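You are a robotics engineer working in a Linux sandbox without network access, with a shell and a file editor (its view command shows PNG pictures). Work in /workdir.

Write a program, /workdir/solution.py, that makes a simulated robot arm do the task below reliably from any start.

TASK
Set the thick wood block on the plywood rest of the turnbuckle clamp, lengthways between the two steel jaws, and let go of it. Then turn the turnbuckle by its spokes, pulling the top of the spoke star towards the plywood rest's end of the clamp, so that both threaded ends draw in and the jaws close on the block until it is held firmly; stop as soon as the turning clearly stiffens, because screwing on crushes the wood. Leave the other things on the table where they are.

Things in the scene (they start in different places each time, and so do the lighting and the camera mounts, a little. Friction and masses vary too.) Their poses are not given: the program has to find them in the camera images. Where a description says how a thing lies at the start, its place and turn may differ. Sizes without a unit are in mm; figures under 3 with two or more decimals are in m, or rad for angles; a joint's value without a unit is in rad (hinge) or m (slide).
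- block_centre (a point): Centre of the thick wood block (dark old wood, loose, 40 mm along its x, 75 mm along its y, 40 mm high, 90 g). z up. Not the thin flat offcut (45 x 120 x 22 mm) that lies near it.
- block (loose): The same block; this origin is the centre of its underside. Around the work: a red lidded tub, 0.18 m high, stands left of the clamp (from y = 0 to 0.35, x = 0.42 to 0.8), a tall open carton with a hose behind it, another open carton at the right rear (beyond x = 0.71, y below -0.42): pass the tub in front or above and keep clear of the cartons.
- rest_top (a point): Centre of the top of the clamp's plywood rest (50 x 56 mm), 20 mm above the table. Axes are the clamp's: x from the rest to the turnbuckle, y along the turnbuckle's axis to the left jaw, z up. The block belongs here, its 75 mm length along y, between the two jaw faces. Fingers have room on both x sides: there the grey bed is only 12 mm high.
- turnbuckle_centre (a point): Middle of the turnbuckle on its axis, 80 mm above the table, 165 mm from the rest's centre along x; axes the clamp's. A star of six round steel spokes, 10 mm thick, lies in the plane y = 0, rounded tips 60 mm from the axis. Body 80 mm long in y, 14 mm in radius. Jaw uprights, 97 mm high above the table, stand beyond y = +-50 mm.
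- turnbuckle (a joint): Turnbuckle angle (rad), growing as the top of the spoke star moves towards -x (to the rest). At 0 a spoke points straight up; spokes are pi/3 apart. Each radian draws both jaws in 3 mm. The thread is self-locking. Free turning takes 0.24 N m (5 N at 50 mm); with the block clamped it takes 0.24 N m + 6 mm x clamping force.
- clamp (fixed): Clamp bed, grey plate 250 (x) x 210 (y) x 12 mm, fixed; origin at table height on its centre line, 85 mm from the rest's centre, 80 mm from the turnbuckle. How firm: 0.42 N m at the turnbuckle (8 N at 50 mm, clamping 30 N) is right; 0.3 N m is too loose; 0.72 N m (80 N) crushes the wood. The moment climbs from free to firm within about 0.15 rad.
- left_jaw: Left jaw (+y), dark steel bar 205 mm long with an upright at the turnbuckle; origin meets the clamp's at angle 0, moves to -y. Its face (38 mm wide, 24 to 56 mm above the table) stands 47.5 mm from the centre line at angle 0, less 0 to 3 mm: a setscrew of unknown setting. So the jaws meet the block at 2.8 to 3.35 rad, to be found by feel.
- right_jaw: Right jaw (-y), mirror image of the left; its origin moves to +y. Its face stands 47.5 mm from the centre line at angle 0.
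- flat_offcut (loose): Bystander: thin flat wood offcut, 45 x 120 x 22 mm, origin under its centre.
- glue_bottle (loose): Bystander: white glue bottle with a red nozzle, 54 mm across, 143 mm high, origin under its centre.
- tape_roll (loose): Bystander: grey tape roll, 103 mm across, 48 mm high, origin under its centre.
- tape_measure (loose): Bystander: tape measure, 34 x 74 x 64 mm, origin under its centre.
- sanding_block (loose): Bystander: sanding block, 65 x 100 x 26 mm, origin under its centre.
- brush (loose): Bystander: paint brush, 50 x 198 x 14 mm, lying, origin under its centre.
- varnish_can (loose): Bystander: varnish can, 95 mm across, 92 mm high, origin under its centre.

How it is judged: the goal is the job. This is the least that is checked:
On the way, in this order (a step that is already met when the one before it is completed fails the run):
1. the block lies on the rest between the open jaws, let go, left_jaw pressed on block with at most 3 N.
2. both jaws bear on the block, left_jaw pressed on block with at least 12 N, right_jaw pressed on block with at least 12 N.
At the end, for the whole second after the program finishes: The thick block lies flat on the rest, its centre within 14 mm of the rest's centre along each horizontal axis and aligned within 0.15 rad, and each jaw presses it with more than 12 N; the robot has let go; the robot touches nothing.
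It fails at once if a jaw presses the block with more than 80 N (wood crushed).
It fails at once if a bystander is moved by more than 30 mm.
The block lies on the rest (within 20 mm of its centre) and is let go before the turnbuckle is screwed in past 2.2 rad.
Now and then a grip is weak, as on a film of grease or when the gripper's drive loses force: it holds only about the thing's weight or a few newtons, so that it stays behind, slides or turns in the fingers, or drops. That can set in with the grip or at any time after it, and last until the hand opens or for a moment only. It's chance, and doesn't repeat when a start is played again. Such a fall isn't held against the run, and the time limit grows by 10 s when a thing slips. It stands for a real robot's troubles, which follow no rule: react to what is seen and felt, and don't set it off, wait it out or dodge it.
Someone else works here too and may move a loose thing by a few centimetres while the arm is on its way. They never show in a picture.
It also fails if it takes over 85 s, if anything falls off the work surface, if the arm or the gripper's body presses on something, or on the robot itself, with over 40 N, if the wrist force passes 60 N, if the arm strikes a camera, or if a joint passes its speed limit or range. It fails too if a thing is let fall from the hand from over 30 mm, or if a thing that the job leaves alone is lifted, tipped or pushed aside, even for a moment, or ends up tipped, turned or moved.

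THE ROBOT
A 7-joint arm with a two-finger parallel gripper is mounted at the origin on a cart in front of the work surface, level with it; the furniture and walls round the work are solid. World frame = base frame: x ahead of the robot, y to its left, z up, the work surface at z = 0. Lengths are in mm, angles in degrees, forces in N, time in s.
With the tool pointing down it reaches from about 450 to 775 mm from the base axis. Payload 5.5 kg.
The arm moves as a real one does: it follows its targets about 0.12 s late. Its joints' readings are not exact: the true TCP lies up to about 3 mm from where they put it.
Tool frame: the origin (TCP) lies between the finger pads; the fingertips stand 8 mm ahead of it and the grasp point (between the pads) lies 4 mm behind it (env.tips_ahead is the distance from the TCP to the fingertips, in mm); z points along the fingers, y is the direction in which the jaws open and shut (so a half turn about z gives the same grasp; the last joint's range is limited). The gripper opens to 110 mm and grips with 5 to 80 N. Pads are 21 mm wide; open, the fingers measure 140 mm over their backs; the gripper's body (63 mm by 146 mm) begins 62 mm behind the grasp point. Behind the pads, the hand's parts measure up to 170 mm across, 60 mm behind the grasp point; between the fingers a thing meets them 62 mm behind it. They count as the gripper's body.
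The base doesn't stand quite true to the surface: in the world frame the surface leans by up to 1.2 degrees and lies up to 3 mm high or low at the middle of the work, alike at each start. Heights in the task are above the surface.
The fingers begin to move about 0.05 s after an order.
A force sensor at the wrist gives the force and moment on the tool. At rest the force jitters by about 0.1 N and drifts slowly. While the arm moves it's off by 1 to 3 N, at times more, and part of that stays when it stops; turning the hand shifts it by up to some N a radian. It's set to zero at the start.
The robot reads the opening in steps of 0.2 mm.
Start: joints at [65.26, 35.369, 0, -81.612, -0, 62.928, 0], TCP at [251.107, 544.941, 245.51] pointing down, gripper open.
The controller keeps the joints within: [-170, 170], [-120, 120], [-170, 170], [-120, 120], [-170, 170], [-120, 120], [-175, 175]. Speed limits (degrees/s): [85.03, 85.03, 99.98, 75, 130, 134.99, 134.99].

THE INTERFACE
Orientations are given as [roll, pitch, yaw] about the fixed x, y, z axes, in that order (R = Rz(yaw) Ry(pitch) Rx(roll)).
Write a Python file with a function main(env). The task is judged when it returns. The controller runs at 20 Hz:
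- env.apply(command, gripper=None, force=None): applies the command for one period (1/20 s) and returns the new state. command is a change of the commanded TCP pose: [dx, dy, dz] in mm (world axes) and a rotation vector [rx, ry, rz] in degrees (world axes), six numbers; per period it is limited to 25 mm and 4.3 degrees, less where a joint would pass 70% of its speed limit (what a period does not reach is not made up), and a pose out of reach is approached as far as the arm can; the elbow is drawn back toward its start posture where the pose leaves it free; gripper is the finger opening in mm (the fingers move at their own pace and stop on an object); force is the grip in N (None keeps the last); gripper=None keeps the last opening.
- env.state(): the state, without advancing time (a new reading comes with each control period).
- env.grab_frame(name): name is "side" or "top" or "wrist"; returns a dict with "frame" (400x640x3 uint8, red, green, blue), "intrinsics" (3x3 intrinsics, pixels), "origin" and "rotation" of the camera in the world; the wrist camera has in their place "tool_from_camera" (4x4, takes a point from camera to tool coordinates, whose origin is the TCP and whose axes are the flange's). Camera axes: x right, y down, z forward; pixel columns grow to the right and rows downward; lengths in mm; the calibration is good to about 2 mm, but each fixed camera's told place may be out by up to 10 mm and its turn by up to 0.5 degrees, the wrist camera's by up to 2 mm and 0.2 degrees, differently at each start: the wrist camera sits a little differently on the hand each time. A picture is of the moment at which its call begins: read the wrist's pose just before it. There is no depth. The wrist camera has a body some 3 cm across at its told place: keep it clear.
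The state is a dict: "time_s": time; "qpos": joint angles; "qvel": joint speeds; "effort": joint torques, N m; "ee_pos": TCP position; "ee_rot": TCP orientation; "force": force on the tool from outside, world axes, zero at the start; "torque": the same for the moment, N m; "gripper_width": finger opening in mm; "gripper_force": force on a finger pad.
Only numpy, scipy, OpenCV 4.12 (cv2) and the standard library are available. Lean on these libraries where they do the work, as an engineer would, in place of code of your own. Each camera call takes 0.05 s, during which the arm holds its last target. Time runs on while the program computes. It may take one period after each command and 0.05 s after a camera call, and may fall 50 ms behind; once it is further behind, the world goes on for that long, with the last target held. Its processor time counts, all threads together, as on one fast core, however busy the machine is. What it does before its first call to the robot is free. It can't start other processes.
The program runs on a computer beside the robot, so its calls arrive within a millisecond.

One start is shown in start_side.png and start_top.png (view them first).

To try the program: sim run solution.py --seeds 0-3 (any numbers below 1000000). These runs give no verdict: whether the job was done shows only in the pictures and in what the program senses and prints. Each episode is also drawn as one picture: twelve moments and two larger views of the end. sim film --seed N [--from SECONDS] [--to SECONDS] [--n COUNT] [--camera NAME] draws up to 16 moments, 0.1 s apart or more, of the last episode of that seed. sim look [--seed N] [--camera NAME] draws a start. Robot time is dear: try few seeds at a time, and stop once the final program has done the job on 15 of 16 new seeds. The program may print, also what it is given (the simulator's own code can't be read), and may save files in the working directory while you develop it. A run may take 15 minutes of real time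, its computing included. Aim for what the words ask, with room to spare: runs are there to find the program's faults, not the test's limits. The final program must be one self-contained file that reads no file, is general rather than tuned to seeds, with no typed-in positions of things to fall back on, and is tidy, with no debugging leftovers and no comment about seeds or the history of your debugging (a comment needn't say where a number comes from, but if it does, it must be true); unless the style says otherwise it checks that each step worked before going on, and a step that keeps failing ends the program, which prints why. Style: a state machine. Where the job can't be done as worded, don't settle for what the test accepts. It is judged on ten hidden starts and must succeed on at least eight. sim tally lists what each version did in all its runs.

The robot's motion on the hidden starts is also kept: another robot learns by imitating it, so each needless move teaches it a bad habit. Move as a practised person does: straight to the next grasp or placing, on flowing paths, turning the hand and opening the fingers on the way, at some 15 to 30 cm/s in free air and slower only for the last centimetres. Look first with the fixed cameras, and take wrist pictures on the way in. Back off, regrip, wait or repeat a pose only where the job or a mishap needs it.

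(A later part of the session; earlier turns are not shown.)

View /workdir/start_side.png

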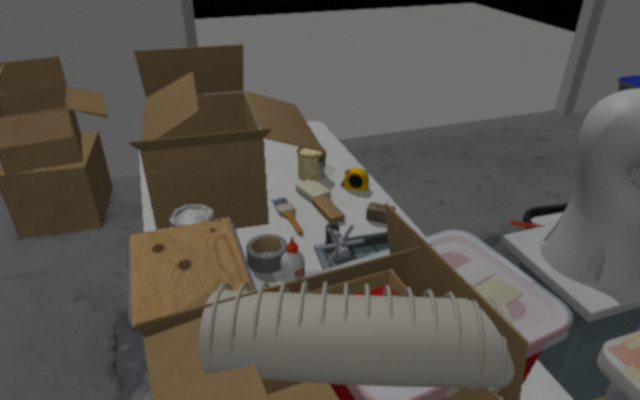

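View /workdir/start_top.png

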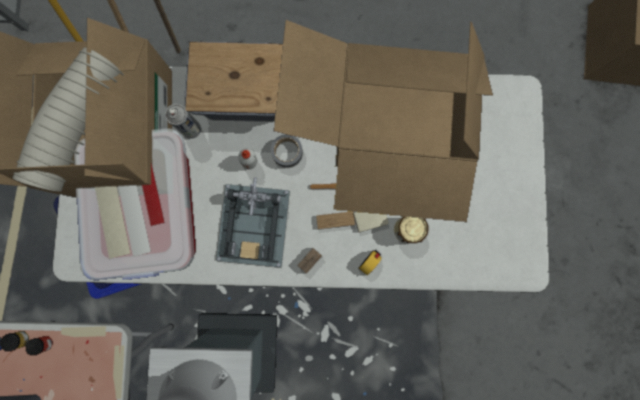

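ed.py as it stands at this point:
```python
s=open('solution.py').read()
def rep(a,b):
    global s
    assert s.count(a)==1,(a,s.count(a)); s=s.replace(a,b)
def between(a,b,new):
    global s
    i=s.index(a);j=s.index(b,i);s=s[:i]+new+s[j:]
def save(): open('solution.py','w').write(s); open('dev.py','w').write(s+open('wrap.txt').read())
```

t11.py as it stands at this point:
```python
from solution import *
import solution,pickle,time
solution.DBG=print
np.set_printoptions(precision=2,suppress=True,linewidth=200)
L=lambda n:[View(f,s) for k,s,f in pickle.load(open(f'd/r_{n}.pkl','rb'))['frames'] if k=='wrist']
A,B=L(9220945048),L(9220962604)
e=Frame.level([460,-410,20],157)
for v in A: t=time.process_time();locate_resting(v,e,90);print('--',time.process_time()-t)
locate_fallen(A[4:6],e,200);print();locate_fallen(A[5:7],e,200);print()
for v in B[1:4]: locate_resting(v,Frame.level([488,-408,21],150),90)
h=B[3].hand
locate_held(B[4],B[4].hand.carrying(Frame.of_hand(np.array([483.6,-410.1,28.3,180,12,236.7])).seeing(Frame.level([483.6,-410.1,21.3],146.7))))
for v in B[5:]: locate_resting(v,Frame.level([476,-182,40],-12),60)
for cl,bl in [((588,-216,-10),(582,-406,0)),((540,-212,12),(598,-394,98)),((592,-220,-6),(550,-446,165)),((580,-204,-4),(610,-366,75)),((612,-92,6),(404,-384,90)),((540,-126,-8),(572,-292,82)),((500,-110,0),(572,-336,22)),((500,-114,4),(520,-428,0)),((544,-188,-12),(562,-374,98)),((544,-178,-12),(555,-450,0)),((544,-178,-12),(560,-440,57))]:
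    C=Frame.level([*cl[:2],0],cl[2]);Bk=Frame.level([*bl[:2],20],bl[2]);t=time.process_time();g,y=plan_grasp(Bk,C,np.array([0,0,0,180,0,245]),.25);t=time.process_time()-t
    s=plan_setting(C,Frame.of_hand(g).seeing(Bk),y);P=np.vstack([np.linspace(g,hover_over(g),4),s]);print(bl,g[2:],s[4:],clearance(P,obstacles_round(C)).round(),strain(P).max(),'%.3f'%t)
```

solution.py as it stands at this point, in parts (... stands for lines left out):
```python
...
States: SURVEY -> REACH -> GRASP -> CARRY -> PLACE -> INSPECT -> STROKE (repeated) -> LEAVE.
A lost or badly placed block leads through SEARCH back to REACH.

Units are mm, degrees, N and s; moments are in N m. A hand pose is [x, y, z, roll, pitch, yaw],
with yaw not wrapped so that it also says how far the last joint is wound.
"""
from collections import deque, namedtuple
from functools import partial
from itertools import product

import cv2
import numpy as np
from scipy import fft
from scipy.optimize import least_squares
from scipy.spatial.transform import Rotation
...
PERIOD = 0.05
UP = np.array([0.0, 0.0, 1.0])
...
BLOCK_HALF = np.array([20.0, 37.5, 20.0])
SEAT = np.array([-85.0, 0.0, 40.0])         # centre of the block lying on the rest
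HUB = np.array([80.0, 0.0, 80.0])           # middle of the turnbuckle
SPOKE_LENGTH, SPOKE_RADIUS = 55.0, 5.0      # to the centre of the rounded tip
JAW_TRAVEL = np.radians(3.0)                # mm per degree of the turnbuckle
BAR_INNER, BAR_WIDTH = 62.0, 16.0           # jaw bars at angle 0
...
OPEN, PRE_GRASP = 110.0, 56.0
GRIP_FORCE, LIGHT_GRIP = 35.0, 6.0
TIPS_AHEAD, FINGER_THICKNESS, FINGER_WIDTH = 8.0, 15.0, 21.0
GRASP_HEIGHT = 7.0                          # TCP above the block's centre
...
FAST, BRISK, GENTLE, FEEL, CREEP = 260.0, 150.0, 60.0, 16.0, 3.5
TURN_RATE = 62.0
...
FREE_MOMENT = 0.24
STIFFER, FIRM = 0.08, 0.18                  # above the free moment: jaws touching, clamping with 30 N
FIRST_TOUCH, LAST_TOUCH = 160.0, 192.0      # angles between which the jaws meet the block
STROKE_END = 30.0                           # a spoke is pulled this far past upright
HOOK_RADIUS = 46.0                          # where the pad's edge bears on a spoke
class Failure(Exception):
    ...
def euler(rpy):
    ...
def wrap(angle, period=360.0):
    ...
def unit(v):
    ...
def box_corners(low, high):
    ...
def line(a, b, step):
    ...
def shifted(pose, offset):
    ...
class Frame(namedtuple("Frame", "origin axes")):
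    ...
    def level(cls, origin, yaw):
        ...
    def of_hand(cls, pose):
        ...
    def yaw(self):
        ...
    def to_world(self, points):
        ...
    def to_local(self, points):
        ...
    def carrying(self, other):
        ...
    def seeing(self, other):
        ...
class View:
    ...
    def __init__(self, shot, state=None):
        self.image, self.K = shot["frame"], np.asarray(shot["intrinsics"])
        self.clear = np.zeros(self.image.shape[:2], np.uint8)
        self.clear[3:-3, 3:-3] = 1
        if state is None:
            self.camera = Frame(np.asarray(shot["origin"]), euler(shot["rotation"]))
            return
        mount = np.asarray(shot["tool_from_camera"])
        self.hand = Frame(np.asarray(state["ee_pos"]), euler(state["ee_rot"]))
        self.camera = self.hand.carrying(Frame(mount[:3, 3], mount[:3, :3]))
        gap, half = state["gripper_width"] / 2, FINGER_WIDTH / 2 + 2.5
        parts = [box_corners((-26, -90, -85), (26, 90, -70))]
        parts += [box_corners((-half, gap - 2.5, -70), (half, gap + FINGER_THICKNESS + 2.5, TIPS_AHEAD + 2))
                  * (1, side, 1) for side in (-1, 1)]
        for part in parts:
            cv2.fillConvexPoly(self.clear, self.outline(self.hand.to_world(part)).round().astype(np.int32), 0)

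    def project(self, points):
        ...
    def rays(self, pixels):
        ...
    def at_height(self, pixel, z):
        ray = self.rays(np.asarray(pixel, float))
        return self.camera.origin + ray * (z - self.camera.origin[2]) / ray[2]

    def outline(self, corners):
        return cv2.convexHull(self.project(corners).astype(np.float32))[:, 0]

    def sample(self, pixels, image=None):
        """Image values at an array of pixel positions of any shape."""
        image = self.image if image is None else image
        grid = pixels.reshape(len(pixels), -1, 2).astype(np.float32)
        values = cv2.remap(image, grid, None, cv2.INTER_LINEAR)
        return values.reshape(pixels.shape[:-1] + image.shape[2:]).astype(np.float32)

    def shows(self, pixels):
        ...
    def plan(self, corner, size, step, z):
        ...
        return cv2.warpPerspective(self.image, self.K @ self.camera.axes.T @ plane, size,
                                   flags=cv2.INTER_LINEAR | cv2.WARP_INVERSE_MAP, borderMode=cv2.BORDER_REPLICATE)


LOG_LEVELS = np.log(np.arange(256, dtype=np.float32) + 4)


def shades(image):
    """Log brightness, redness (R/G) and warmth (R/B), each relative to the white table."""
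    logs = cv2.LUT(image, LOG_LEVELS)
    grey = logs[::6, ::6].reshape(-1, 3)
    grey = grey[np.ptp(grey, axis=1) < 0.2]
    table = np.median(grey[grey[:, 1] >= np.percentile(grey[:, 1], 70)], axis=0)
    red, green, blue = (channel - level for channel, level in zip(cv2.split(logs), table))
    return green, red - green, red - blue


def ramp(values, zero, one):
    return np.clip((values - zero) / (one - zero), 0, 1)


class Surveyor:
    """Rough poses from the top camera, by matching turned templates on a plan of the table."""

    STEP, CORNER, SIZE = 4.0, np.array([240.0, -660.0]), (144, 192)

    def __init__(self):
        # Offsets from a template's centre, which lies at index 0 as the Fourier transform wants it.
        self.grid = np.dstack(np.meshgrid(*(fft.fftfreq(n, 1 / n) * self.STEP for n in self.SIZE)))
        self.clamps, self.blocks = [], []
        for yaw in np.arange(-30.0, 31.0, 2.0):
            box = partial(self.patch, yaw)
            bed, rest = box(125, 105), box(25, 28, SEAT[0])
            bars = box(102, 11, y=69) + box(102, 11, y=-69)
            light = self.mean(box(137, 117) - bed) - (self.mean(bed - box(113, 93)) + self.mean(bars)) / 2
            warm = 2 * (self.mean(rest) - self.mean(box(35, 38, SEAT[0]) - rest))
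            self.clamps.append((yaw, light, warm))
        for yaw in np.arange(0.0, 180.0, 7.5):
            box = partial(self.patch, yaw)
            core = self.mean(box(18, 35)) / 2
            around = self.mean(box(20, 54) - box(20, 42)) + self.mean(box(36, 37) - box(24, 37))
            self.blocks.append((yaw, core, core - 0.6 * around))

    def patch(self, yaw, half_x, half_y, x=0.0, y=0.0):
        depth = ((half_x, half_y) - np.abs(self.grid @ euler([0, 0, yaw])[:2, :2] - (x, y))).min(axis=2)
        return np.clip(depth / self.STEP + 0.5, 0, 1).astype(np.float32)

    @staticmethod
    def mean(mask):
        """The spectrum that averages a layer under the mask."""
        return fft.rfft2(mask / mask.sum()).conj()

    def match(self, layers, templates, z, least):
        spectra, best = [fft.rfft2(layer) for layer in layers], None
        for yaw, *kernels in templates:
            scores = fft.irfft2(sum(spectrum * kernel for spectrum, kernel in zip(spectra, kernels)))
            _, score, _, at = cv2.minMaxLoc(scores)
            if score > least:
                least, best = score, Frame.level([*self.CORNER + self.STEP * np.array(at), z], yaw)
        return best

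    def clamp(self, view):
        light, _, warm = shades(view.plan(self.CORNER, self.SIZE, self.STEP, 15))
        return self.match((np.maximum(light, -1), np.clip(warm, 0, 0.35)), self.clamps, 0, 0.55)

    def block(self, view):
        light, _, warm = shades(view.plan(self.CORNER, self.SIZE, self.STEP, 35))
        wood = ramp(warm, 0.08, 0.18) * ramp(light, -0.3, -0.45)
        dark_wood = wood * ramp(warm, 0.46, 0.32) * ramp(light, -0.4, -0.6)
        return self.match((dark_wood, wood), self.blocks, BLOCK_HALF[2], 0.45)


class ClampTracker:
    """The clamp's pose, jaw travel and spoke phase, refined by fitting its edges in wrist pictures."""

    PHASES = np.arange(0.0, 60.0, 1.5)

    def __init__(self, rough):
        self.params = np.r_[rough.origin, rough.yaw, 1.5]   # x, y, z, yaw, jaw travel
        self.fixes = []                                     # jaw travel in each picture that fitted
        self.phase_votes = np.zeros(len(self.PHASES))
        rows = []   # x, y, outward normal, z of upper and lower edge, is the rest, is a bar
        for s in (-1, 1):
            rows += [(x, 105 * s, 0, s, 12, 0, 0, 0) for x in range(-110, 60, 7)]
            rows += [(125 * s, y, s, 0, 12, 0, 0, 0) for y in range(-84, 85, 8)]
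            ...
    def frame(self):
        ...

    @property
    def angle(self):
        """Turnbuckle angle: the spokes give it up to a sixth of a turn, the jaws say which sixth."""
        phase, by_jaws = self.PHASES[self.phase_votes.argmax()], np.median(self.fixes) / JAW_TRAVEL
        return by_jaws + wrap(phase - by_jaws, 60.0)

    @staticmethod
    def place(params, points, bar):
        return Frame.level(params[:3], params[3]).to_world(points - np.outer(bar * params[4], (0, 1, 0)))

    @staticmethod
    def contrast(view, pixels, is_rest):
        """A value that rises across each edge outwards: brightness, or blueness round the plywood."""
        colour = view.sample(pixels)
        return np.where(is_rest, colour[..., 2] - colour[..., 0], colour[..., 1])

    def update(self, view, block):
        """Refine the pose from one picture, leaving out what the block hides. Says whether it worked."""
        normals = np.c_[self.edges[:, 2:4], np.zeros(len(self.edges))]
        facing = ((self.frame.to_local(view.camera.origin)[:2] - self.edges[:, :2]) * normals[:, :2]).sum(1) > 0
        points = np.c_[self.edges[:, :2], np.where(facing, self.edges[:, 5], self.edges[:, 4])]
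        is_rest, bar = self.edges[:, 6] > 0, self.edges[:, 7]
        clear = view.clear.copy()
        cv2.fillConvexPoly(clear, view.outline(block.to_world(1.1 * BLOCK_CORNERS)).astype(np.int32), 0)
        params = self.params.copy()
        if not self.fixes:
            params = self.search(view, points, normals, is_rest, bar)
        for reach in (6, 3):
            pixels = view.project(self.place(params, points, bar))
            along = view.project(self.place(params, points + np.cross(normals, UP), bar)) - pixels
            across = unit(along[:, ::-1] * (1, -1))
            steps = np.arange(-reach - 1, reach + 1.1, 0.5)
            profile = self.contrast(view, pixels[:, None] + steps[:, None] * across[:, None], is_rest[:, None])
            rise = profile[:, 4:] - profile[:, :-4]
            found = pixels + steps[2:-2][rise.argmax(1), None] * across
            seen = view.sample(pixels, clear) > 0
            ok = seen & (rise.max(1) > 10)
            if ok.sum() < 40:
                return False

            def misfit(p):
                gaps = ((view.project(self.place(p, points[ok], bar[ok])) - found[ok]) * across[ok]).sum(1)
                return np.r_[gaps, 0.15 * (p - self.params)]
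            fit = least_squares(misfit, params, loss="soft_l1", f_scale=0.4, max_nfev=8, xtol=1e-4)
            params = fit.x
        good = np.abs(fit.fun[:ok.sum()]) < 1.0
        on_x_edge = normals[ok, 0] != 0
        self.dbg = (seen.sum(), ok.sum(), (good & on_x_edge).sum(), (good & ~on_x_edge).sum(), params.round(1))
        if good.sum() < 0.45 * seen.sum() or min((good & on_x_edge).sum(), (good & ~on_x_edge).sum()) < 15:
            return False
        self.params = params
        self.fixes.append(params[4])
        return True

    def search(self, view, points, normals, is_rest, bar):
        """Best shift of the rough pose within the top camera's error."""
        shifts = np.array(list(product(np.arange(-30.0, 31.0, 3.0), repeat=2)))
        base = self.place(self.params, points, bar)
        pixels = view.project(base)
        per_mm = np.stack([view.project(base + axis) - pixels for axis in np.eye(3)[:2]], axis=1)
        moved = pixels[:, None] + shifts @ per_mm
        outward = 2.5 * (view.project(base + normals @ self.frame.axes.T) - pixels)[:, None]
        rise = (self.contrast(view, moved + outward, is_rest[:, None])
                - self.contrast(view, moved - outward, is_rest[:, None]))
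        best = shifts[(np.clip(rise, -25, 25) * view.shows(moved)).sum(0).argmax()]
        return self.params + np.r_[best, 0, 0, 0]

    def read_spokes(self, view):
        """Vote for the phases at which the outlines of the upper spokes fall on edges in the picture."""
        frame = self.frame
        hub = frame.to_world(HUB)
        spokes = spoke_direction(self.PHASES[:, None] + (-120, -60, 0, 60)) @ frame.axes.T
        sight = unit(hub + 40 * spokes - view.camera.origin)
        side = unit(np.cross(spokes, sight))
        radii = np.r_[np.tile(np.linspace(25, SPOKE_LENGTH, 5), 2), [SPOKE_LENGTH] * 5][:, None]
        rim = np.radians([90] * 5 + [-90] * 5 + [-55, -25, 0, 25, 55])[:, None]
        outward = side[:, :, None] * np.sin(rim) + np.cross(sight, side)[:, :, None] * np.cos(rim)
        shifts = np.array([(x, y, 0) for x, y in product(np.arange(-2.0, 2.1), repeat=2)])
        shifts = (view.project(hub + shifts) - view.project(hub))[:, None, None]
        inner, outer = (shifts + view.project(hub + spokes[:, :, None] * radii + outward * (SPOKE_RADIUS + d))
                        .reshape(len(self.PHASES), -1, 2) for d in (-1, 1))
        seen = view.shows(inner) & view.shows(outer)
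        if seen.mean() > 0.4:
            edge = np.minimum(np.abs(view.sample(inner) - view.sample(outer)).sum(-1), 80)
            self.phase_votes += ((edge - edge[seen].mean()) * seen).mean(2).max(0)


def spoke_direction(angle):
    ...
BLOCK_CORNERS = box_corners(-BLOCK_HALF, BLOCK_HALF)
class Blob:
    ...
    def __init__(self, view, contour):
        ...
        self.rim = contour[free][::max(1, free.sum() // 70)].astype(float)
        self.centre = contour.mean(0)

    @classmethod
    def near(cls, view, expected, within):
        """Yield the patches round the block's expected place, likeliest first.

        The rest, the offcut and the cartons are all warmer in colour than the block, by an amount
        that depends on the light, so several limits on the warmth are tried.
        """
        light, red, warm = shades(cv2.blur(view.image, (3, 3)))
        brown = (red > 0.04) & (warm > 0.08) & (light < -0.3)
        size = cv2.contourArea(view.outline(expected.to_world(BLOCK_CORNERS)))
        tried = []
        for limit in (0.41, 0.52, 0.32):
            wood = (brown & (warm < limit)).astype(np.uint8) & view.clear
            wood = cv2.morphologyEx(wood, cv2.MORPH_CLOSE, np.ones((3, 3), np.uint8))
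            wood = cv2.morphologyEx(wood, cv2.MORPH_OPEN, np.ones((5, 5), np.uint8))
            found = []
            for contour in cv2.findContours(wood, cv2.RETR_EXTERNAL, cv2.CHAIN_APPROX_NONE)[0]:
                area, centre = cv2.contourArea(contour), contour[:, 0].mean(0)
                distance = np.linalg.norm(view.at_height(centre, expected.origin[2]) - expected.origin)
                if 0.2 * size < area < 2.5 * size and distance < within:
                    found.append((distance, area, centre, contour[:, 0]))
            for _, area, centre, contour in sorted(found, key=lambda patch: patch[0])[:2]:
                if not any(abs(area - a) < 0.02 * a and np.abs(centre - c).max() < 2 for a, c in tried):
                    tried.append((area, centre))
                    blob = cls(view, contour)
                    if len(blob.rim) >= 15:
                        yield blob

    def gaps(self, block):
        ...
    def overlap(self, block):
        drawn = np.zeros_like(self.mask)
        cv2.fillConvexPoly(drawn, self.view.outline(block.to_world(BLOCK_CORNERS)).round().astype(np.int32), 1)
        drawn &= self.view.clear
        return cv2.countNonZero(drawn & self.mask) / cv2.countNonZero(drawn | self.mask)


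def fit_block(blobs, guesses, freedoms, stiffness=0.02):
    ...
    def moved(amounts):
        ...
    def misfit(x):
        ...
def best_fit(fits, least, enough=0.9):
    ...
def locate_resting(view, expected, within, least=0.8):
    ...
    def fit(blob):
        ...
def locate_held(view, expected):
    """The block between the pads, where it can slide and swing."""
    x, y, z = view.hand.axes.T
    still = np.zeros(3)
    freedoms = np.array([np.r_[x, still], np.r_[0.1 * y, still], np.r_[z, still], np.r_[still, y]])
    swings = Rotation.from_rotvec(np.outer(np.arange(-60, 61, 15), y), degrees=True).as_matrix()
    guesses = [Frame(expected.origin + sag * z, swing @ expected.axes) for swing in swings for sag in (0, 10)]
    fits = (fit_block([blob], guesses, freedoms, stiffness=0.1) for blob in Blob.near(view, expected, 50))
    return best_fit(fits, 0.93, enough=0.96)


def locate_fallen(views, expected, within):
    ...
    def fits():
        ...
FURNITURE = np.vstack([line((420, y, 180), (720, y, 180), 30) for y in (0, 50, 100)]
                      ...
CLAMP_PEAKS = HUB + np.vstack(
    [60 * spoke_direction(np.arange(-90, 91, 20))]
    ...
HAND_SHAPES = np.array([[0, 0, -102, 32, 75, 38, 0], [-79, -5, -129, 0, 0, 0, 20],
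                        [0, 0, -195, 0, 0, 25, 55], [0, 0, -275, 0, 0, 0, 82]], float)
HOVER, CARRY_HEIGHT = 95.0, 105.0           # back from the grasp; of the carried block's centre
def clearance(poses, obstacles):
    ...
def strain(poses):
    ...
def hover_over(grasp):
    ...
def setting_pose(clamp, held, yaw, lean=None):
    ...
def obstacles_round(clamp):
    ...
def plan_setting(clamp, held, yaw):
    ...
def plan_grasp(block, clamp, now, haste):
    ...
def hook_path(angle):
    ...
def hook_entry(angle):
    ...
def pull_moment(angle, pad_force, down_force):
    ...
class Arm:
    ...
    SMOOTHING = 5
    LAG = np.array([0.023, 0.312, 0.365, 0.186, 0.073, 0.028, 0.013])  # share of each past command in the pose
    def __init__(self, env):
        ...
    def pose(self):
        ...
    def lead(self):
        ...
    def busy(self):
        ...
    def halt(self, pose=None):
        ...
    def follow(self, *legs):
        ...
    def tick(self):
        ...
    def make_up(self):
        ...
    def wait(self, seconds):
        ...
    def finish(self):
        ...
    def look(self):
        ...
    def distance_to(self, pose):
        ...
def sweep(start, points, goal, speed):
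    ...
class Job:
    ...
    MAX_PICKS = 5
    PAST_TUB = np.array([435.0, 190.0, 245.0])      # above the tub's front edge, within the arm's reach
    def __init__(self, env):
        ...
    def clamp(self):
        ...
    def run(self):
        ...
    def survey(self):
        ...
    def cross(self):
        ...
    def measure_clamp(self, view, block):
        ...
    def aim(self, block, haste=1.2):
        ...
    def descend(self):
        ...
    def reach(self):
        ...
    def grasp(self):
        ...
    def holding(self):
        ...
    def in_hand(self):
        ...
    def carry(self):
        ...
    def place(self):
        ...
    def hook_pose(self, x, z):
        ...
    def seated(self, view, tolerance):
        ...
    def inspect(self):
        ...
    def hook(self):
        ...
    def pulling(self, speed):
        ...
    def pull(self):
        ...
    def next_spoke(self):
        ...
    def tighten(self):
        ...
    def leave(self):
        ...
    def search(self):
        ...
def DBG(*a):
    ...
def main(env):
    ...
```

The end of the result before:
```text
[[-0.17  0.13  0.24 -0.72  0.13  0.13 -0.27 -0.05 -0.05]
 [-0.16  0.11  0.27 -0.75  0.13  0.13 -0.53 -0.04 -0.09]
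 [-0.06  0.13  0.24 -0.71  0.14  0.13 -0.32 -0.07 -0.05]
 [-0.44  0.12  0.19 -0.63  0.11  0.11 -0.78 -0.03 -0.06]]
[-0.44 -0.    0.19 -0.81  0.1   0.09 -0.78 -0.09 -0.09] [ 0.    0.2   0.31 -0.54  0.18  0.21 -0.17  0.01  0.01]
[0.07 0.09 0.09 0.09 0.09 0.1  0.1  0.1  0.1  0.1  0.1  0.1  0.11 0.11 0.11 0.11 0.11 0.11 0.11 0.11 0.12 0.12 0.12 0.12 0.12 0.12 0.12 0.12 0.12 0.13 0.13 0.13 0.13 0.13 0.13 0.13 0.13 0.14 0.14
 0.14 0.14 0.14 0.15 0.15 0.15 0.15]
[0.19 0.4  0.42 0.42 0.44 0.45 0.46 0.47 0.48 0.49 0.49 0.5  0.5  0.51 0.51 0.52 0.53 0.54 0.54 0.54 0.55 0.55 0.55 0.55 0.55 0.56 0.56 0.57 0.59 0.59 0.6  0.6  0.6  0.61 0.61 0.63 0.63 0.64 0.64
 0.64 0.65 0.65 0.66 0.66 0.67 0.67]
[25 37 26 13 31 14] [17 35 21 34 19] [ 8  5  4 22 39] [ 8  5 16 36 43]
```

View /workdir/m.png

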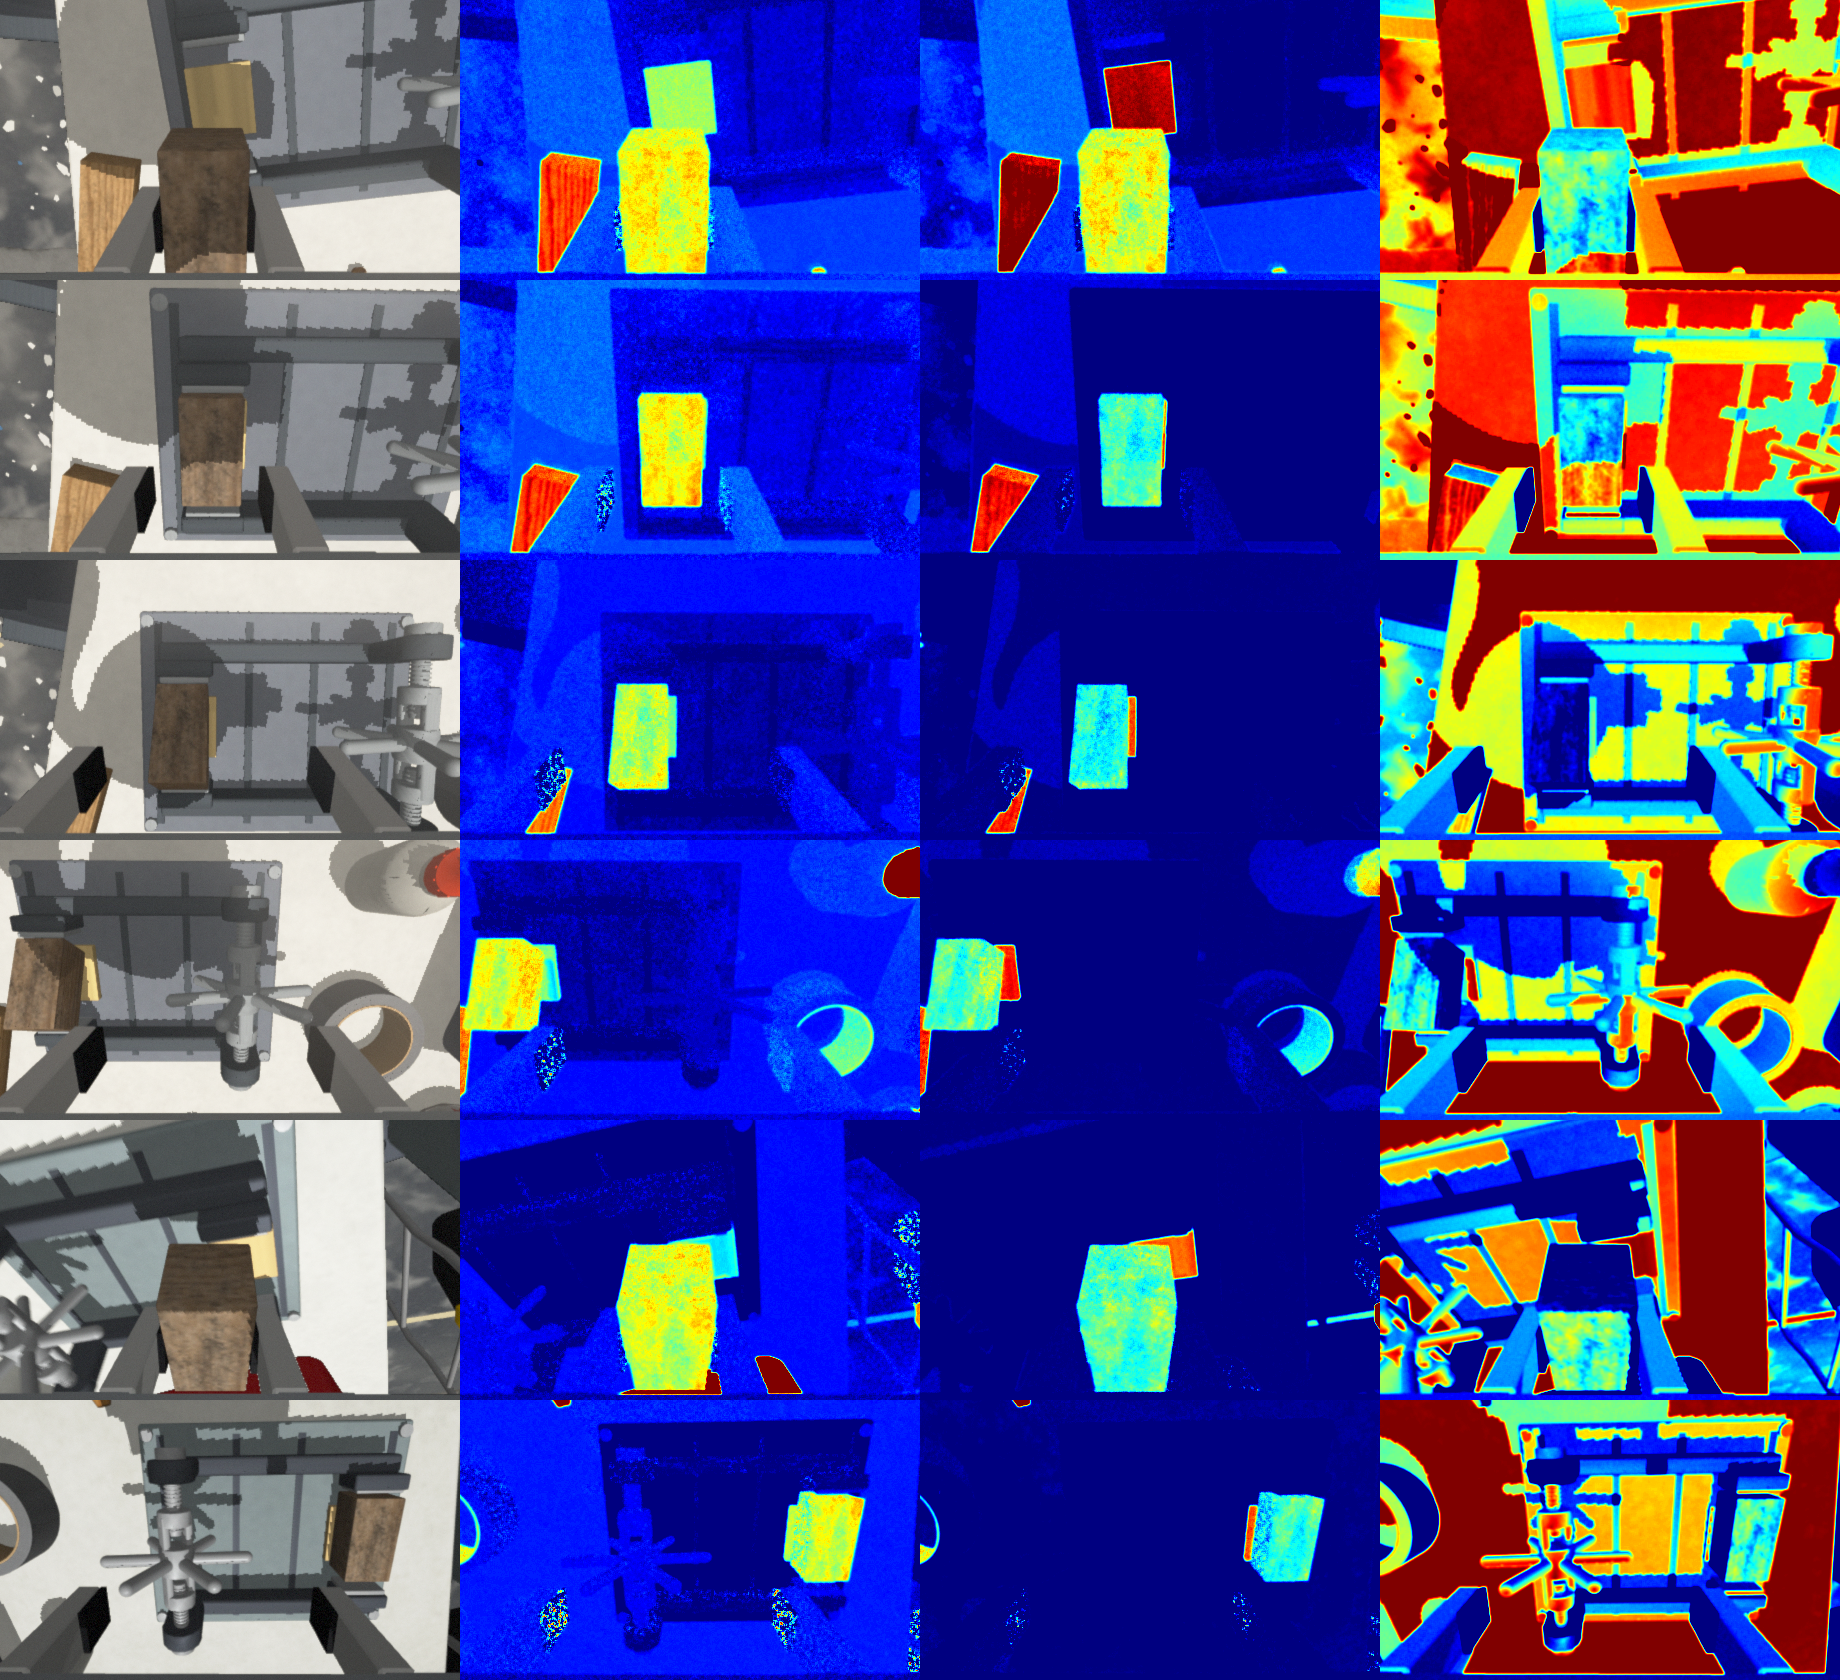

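```bash
cd /workdir; python3 - <<'E'
from ed import *
rep('''redness (R/G) and warmth (R/B), each relative to the white table."""''','''redness (R/G) and yellowness (G/B), each relative to the white table."""''')
rep('''def shades(image):''','''def shades(image, table_share=0.06):''')
rep('np.percentile(grey[:, 1], 70)','np.quantile(grey[:, 1], 1 - table_share)')
rep('return green, red - green, red - blue','return green, red - green, green - blue')
rep('''        light, _, warm = shades(view.plan(self.CORNER, self.SIZE, self.STEP, 15))
        return self.match((np.maximum(light, -1), np.clip(warm, 0, 0.35))''','''        light, red, yellow = shades(view.plan(self.CORNER, self.SIZE, self.STEP, 15), table_share=0.3)
        return self.match((np.maximum(light, -1), np.clip(red + yellow, 0, 0.35))''')
rep('''        light, _, warm = shades(view.plan(self.CORNER, self.SIZE, self.STEP, 35))
''','''        light, red, yellow = shades(view.plan(self.CORNER, self.SIZE, self.STEP, 35), table_share=0.3)
        warm = red + yellow
''')
between('        The rest, the offcut and the cartons','            wood = cv2.morphologyEx(wood, cv2.MORPH_CLOSE','''        The rest, the offcut and the cartons are all yellower than the block, whose own shade is
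        taken from where it is expected.
        """
        light, red, yellow = shades(cv2.blur(view.image, (3, 3)))
        brown = (red > 0.04) & (red + yellow > 0.08) & (light < -0.25) & (view.clear > 0)
        silhouette = view.silhouette(expected.to_world(BLOCK_CORNERS)) > 0
        own = yellow[brown & silhouette]
        shade = min(np.quantile(own, 0.4), 0.28) if len(own) > 300 else 0.2
        size = cv2.contourArea(view.outline(expected.to_world(BLOCK_CORNERS)))
        tried = []
        for limit in (shade + 0.08, shade + 0.14, shade + 0.04):
            wood = (brown & (yellow < limit)).astype(np.uint8)
''')
rep('''        for part in parts:
            cv2.fillConvexPoly(self.clear, self.outline(self.hand.to_world(part)).round().astype(np.int32), 0)
''','''        self.clear = self.behind(map(self.hand.to_world, parts)).clear

    def behind(self, bodies):
        """The same view with the convex bodies, given by their corners, counted as hiding the scene."""
        view = copy(self)
        for corners in bodies:
            view.clear = view.clear & ~self.silhouette(corners)
        return view
''')
rep('''    def sample(self, pixels''','''    def silhouette(self, corners):
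        return cv2.fillConvexPoly(np.zeros_like(self.clear), self.outline(corners).round().astype(np.int32), 1)

    def sample(self, pixels''')
rep('from functools','from copy import copy\nfrom functools')
between('        drawn = np.zeros_like(self.mask)','        return cv2.countNonZero(drawn','''        drawn = self.view.silhouette(block.to_world(BLOCK_CORNERS)) & self.view.clear
''')
between('    def update(self, view, block):','    def read_spokes(','''    def update(self, view, block):
        """Refine the pose from one picture, leaving out what the block hides. Says whether it worked."""
        view = view.behind([block.to_world(1.1 * BLOCK_CORNERS)])
        normals = np.c_[self.edges[:, 2:4], np.zeros(len(self.edges))]
        facing = ((self.frame.to_local(view.camera.origin)[:2] - self.edges[:, :2]) * normals[:, :2]).sum(1) > 0
        points = np.c_[self.edges[:, :2], np.where(facing, self.edges[:, 5], self.edges[:, 4])]
        is_rest, bar = self.edges[:, 6:7] > 0, self.edges[:, 7]

        def project(params, offset=0.0):
            drawn_in = points + offset - np.outer(bar * params[4], (0, 1, 0))
            return view.project(Frame.level(params[:3], params[3]).to_world(drawn_in))

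        def contrast(pixels):
            """A value that rises across each edge outwards: brightness, or blueness round the plywood."""
            colour = view.sample(pixels)
            return np.where(is_rest, colour[..., 2] - colour[..., 0], colour[..., 1])

        def best_change(params, changes, blur):
            pixels = project(params)
            moved = pixels[:, None] + changes @ np.stack([project(params + one) - pixels for one in np.eye(5)], 1)
            outward = (project(params, blur * normals) - pixels)[:, None]
            rise = np.clip(contrast(moved + outward) - contrast(moved - outward), -25, 25)
            return params + changes[(rise * view.shows(moved)).sum(0).argmax()]

        params = self.params
        if not self.fixes:
            params = best_change(params, self.WIDE_SEARCH, 2.5)
        params = best_change(params, self.CLOSE_SEARCH * (1, 1, 1, 0.3 if self.fixes else 1, 1), 1.5)
        for reach in (3.5, 2.0):
            pixels = project(params)
            across = unit((project(params, np.cross(normals, UP)) - pixels)[:, ::-1] * (1, -1))
            steps = np.arange(-reach - 1, reach + 1.1, 0.5)
            profile = contrast(pixels[:, None] + steps[:, None] * across[:, None])
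            rise = profile[:, 4:] - profile[:, :-4]
            found = pixels + steps[2:-2][rise.argmax(1), None] * across
            seen = view.shows(pixels)
            ok = seen & (rise.max(1) > 8)
            if ok.sum() < 40:
                return False

            def misfit(change):
                gaps = ((project(params + change) - found) * across).sum(1)
                return np.r_[gaps[ok], 0.15 * change]
            fit = least_squares(misfit, np.zeros(5), loss="cauchy", f_scale=0.7, max_nfev=8, ftol=1e-3)
            params = params + fit.x
        good = np.abs(fit.fun[:ok.sum()]) < 1.0
        on_x_edge = normals[ok, 0] != 0
        self.dbg = ([int(n) for n in (seen.sum(), ok.sum(), (good & on_x_edge).sum(), (good & ~on_x_edge).sum())], params.round(1))
        if good.sum() < 0.5 * seen.sum() or min((good & on_x_edge).sum(), (good & ~on_x_edge).sum()) < 15:
            return False
        self.params = params
        self.fixes.append(params[4])
        return True

    def masking(self, view, block):
        """The view with the jaw masked that stands between the camera and a block inside the clamp."""
        frame = self.frame
        camera, (_, y, z) = frame.to_local(view.camera.origin), frame.to_local(block.origin)
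        side = np.sign(camera[1])
        if abs(y) > 45 or z > 60 or abs(camera[1]) < 40:
            return view
        parts = (box_corners((-110, 45, 18), (-60, 64, 61)), box_corners((-108, 61, 18), (98, 78, 43)))
        return view.behind(frame.to_world((part - (0, self.params[4], 0)) * (1, side, 1)) for part in parts)

''')
between('    @staticmethod\n    def place(','    def update(','')
rep('''    PHASES = np.arange(0.0, 60.0, 1.5)
''','''    PHASES = np.arange(0.0, 60.0, 1.5)
    WIDE_SEARCH = np.array([(x, y, 0, 0, 0) for x, y in product(np.arange(-30.0, 31.0, 3.0), repeat=2)])
    CLOSE_SEARCH = np.array([(x, y, 0, yaw, 0) for x, y in product(np.arange(-4.5, 4.6, 1.5), repeat=2)
                             for yaw in np.arange(-3.0, 3.1)])
''')
rep('''    return best_fit(fits, 0.93, enough=0.96)
''','''    return best_fit(fits, 0.95, enough=0.96)


def locate_seated(views, expected):
    """The block's whole pose, when it is near the expected one, from two pictures."""
    pairs = product(*(list(islice(Blob.near(view, expected, 60), 2)) for view in views))
    return best_fit((fit_block(blobs, [expected], np.eye(6), stiffness=0.1) for blobs in pairs), 0.8, enough=0.85)
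''')
rep('import product','import islice, product')
save()
E
cat > t11.py <<'E'
from solution import *
import solution,pickle,time,glob
solution.DBG=print
np.set_printoptions(precision=2,suppress=True,linewidth=200)
def L(n):
    F=pickle.load(open(f'd/r_{n}.pkl','rb'))['frames'];return View(F[0][2]),[View(f,s) for k,s,f in F if k=='wrist']
S=Surveyor();far=Frame.level([0,0,-900],0)
for n,held,seats in[(9220962604,(4,12),[(5,6),(6,7)]),(9221205621,(4,-24),[(5,6),(6,7)]),(9221229816,(4,0),[(5,7),(7,8),(9,11),(-2,-1)])]:
    top,W=L(n);T=ClampTracker(S.clamp(top));print('=====',n)
    for i,v in enumerate(W):
        t=time.process_time();ok=T.update(v,T.frame.carrying(Frame.level(SEAT,0)) if i>3 else far);print(i,ok,T.dbg,'%.3f'%(time.process_time()-t))
    v=W[held[0]];h=Frame.of_hand(np.array([0,0,7,180,held[1],90.])).seeing(Frame.level([0,0,0],0));e=v.hand.carrying(h);b=locate_held(v,e);print('held',h.origin,b and (v.hand.seeing(b).origin,e.seeing(b).axes[2]))
    e=T.frame.carrying(Frame.level(SEAT,0))
    for p in seats:
        vs=[T.masking(W[i],e) for i in p];t=time.process_time();b=locate_seated(vs,e);print(p,'seat',b and (e.seeing(b).origin,Rotation.from_matrix(e.seeing(b).axes).as_euler('xyz',degrees=True)),'%.3f'%(time.process_time()-t))
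        for v in vs: locate_resting(v,e,60)
p=pickle.load(open(sorted(glob.glob('d/p1*'))[0],'rb'))
for s,f in p['w'][3:]:
    T=ClampTracker(S.clamp(View(p['top'])));print(T.update(View(f,s),far),T.dbg)
E
python3 t11.py
```

```text
===== 9220962604
0 True ([260, 215, 83, 108], array([ 558.8, -200.7,   -0.2,  -12.6,    2.9])) 0.043
1 True ([228, 188, 79, 71], array([ 559.1, -201.1,    1.5,  -12.7,    3.1])) 0.025
2 True ([136, 106, 48, 48], array([ 559.3, -201.5,    1.3,  -12.7,    2.6])) 0.024
3 False ([50, 41, 7, 25], array([ 553. , -198.2,   -4.6,  -12.7,    4. ])) 0.025
4 True ([209, 165, 84, 64], array([ 559.2, -201.1,   -0.4,  -12.5,    2.8])) 0.023
5 True ([184, 145, 66, 56], array([ 558.9, -200.7,   -0.2,  -12.7,    2.9])) 0.025
6 True ([201, 163, 73, 69], array([ 558.9, -199. ,    0.5,  -12.4,    3.1])) 0.024
7 True ([205, 167, 63, 83], array([ 558.9, -199.3,    0.1,  -12.6,    9.4])) 0.033
fit 4 [ 475.8 -234.3  106.1] 163.0 [0.   0.02 1.  ] 0.991
held [ 1.46 -0.    6.85] (array([ 2.29, -0.09,  6.95]), array([-0.  ,  0.02,  1.  ]))
fit 6 [ 475.2 -182.2   39.4] -12.7 [-0.06 -0.01  1.  ] 0.978
(5, 6) seat (array([-0.38, -1.63, -0.74]), array([-0.38,  3.53, -0.02])) 0.042
fit 3 [ 476.3 -182.5   40.1] -12.4 [0. 0. 1.] 0.986
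fit 3 [ 476.  -180.7   40.1] -13.1 [0. 0. 1.] 0.956
fit 6 [ 477.  -180.1   41.5] -12.1 [-0.08 -0.03  1.  ] 0.976
(6, 7) seat (array([0.95, 0.77, 1.36]), array([-1.76,  4.4 ,  0.53])) 0.039
fit 3 [ 476.  -180.7   40.1] -13.1 [0. 0. 1.] 0.956
fit 3 [ 476.1 -181.7   40.1] -12.9 [0. 0. 1.] 0.939
===== 9221205621
0 True ([260, 217, 95, 80], array([ 552.2, -187.4,   -1.1,  -11.3,    1.7])) 0.035
1 True ([248, 186, 93, 50], array([ 553. , -188. ,   -0.3,  -11.6,    2.3])) 0.022
2 True ([207, 158, 59, 48], array([ 553.1, -190.3,    1.9,  -11.7,    2.9])) 0.026
3 True ([135, 94, 38, 37], array([ 552.4, -191.3,    1.4,  -10.8,    3.8])) 0.021
4 False ([196, 103, 56, 18], array([ 550.6, -189.5,   -0.1,  -10.4,    5.6])) 0.022
5 True ([203, 158, 72, 70], array([ 552.2, -187.2,    0.4,  -10.8,    2.1])) 0.023
6 True ([198, 160, 59, 73], array([ 552.1, -185.8,   -0.6,  -10.8,    1.9])) 0.022
7 False ([202, 150, 53, 47], array([ 551.5, -187.6,    1.7,  -10.2,    7.2])) 0.027
fit 4 [ 482.4 -202.1  104.1] -22.4 [-0.    0.04  1.  ] 0.985
held [-2.85 -0.    6.39] (array([-0.99, -0.01,  7.59]), array([0.  , 0.04, 1.  ]))
fit 6 [ 468.  -173.5   39.8] -11.2 [-0.07 -0.02  1.  ] 0.973
(5, 6) seat (array([ 0.06, -3.67,  0.36]), array([-1.04,  3.93, -0.41])) 0.041
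fit 3 [ 469.2 -173.5   39.4] -11.4 [0. 0. 1.] 0.987
fit 3 [ 467.9 -173.4   39.4] -11.2 [0. 0. 1.] 0.947
fit 6 [ 462.4 -164.5   26.7] -14.3 [0.06 0.08 0.99] 0.942
(6, 7) seat (array([ -7.14,   4.16, -12.71]), array([ 4.73, -3.72, -3.56])) 0.049
fit 3 [ 467.9 -173.4   39.4] -11.2 [0. 0. 1.] 0.947
fit 3 [ 468.1 -168.7   39.4] -11.1 [0. 0. 1.] 0.898
===== 9221229816
0 True ([260, 225, 80, 101], array([ 568.7, -191.7,   -0.2,   11.2,    4.4])) 0.034
1 True ([178, 151, 65, 72], array([ 569.4, -192. ,   -0.4,   11. ,    3.9])) 0.023
2 False ([66, 55, 13, 41], array([ 565.2, -193.4,    2.1,   10.9,    4. ])) 0.028
3 False ([66, 55, 13, 41], array([ 565.2, -193.4,    2.1,   10.9,    4. ])) 0.010
4 True ([187, 134, 44, 58], array([ 569.5, -192.4,   -0.6,   11.1,    3.9])) 0.021
5 True ([180, 129, 65, 30], array([ 568.6, -189.9,    0.5,   11. ,    4.9])) 0.023
6 False ([200, 155, 62, 29], array([ 567.9, -189.6,    2.4,   11. ,    5.2])) 0.024
7 True ([208, 165, 78, 69], array([ 569. , -192.5,    0.7,   10.9,    4.2])) 0.024
8 True ([204, 161, 81, 68], array([ 568.9, -192.6,    0.2,   10.9,    4.1])) 0.020
9 True ([185, 137, 50, 65], array([ 569.1, -192.5,   -0.2,   11. ,    4. ])) 0.022
10 True ([182, 134, 49, 68], array([ 569.1, -192.4,   -0.2,   11. ,    4.1])) 0.020
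11 True ([202, 154, 83, 58], array([ 568.9, -192.8,    0.4,   10.9,    3.9])) 0.022
12 True ([204, 164, 83, 66], array([ 568.9, -192.6,    0.3,   10.8,    4. ])) 0.022
13 True ([185, 137, 54, 66], array([ 569.1, -192.4,   -0.2,   11. ,    4. ])) 0.024
14 True ([159, 124, 50, 48], array([ 569. , -192.5,    0. ,   11. ,    3.9])) 0.024
15 True ([199, 148, 70, 35], array([ 568.7, -190.4,    0.9,   11.1,    4.8])) 0.022
16 True ([200, 157, 75, 55], array([ 568.9, -190.8,    0.5,   11.1,    4.6])) 0.025
17 True ([209, 166, 76, 71], array([ 569. , -192.5,    0.5,   10.9,    4.1])) 0.021
18 True ([208, 164, 79, 69], array([ 569. , -192.5,    0.5,   10.8,    4.1])) 0.020
19 True ([186, 138, 55, 66], array([ 569.3, -192.5,   -0.3,   11. ,    3.9])) 0.027
20 True ([153, 123, 53, 47], array([ 569. , -192.9,   -0.4,   10.9,    3.7])) 0.024
21 True ([184, 147, 69, 48], array([ 568.6, -193. ,   -0.4,   10.8,    3.7])) 0.023
22 True ([199, 165, 64, 77], array([ 568.3, -191.6,   -0.2,   11. ,    4.1])) 0.021
fit 4 [ 479.5 -250.7  104.3] -176.1 [ 0.   -0.47  0.88] 0.968
held [ 0. -0.  7.] (array([0.32, 1.86, 7.92]), array([-0.  , -0.47,  0.88]))
fit 6 [ 484.6 -208.6   39.2] 11.6 [-0.01 -0.01  1.  ] 0.981
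(5, 7) seat (array([-0.47, -0.67, -0.68]), array([-0.45,  0.3 ,  0.57])) 0.044
fit 3 [ 484.6 -207.8   39.8] 11.8 [0. 0. 1.] 0.978
fit 3 [ 484.4 -208.3   39.8] 11.5 [0. 0. 1.] 0.982
fit 6 [ 484.1 -206.3   44.3] 12.1 [0.04 0.1  0.99] 0.963
(7, 8) seat (array([-0.54,  1.63,  4.46]), array([ 5.5 , -2.39,  1.11])) 0.058
fit 3 [ 484.4 -208.3   39.8] 11.5 [0. 0. 1.] 0.982
fit 3 [ 484.  -208.6   39.8] 12.0 [0. 0. 1.] 0.962
fit 6 [ 484.4 -208.5   39.5] 11.3 [-0. -0.  1.] 0.964
(9, 11) seat (array([-0.62, -0.58, -0.32]), array([-0.03,  0.02,  0.22])) 0.053
fit 3 [ 484.4 -208.1   39.8] 10.8 [0. 0. 1.] 0.971
fit 3 [ 484.3 -208.6   39.8] 11.7 [0. 0. 1.] 0.973
fit 6 [ 483.3 -210.4   55.3] 10.0 [-0.06 -0.5   0.87] 0.972
(-2, -1) seat (array([-2.1 , -2.24, 15.42]), array([-29.86,   3.46,  -1.07])) 0.087
fit 3 [ 482.7 -214.5   39.8] 9.7 [0. 0. 1.] 0.882
fit 3 [ 473.5 -215.9   39.8] -6.9 [0. 0. 1.] 0.915
True ([224, 193, 74, 80], array([ 529.6, -198.1,   -3. ,   -3.4,    2. ]))
True ([238, 207, 89, 94], array([ 529.7, -197.3,   -0.6,   -3.5,    2.7]))
True ([251, 222, 96, 100], array([ 529.9, -197.1,    0.6,   -3.6,    2.8]))
True ([257, 222, 102, 109], array([ 530.2, -197.5,    0.1,   -3.6,    2.5]))
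True ([258, 226, 100, 108], array([ 530.3, -197.8,   -0.2,   -3.7,    2.3]))
True ([251, 222, 105, 94], array([ 530.4, -198.2,    0.3,   -3.8,    2.4]))
True ([231, 200, 106, 75], array([ 530.4, -198.1,    0.6,   -3.7,    2.5]))
True ([205, 176, 83, 78], array([ 529.9, -197.3,    0.5,   -3.6,    2.6]))
True ([227, 185, 76, 81], array([ 529.2, -196.4,    0. ,   -3.6,    2.7]))
True ([194, 168, 68, 84], array([ 531. , -195. ,   -0.8,   -3.7,    2.6]))
True ([241, 209, 80, 108], array([ 531.6, -195.8,    0.1,   -3.6,    2.5]))
```

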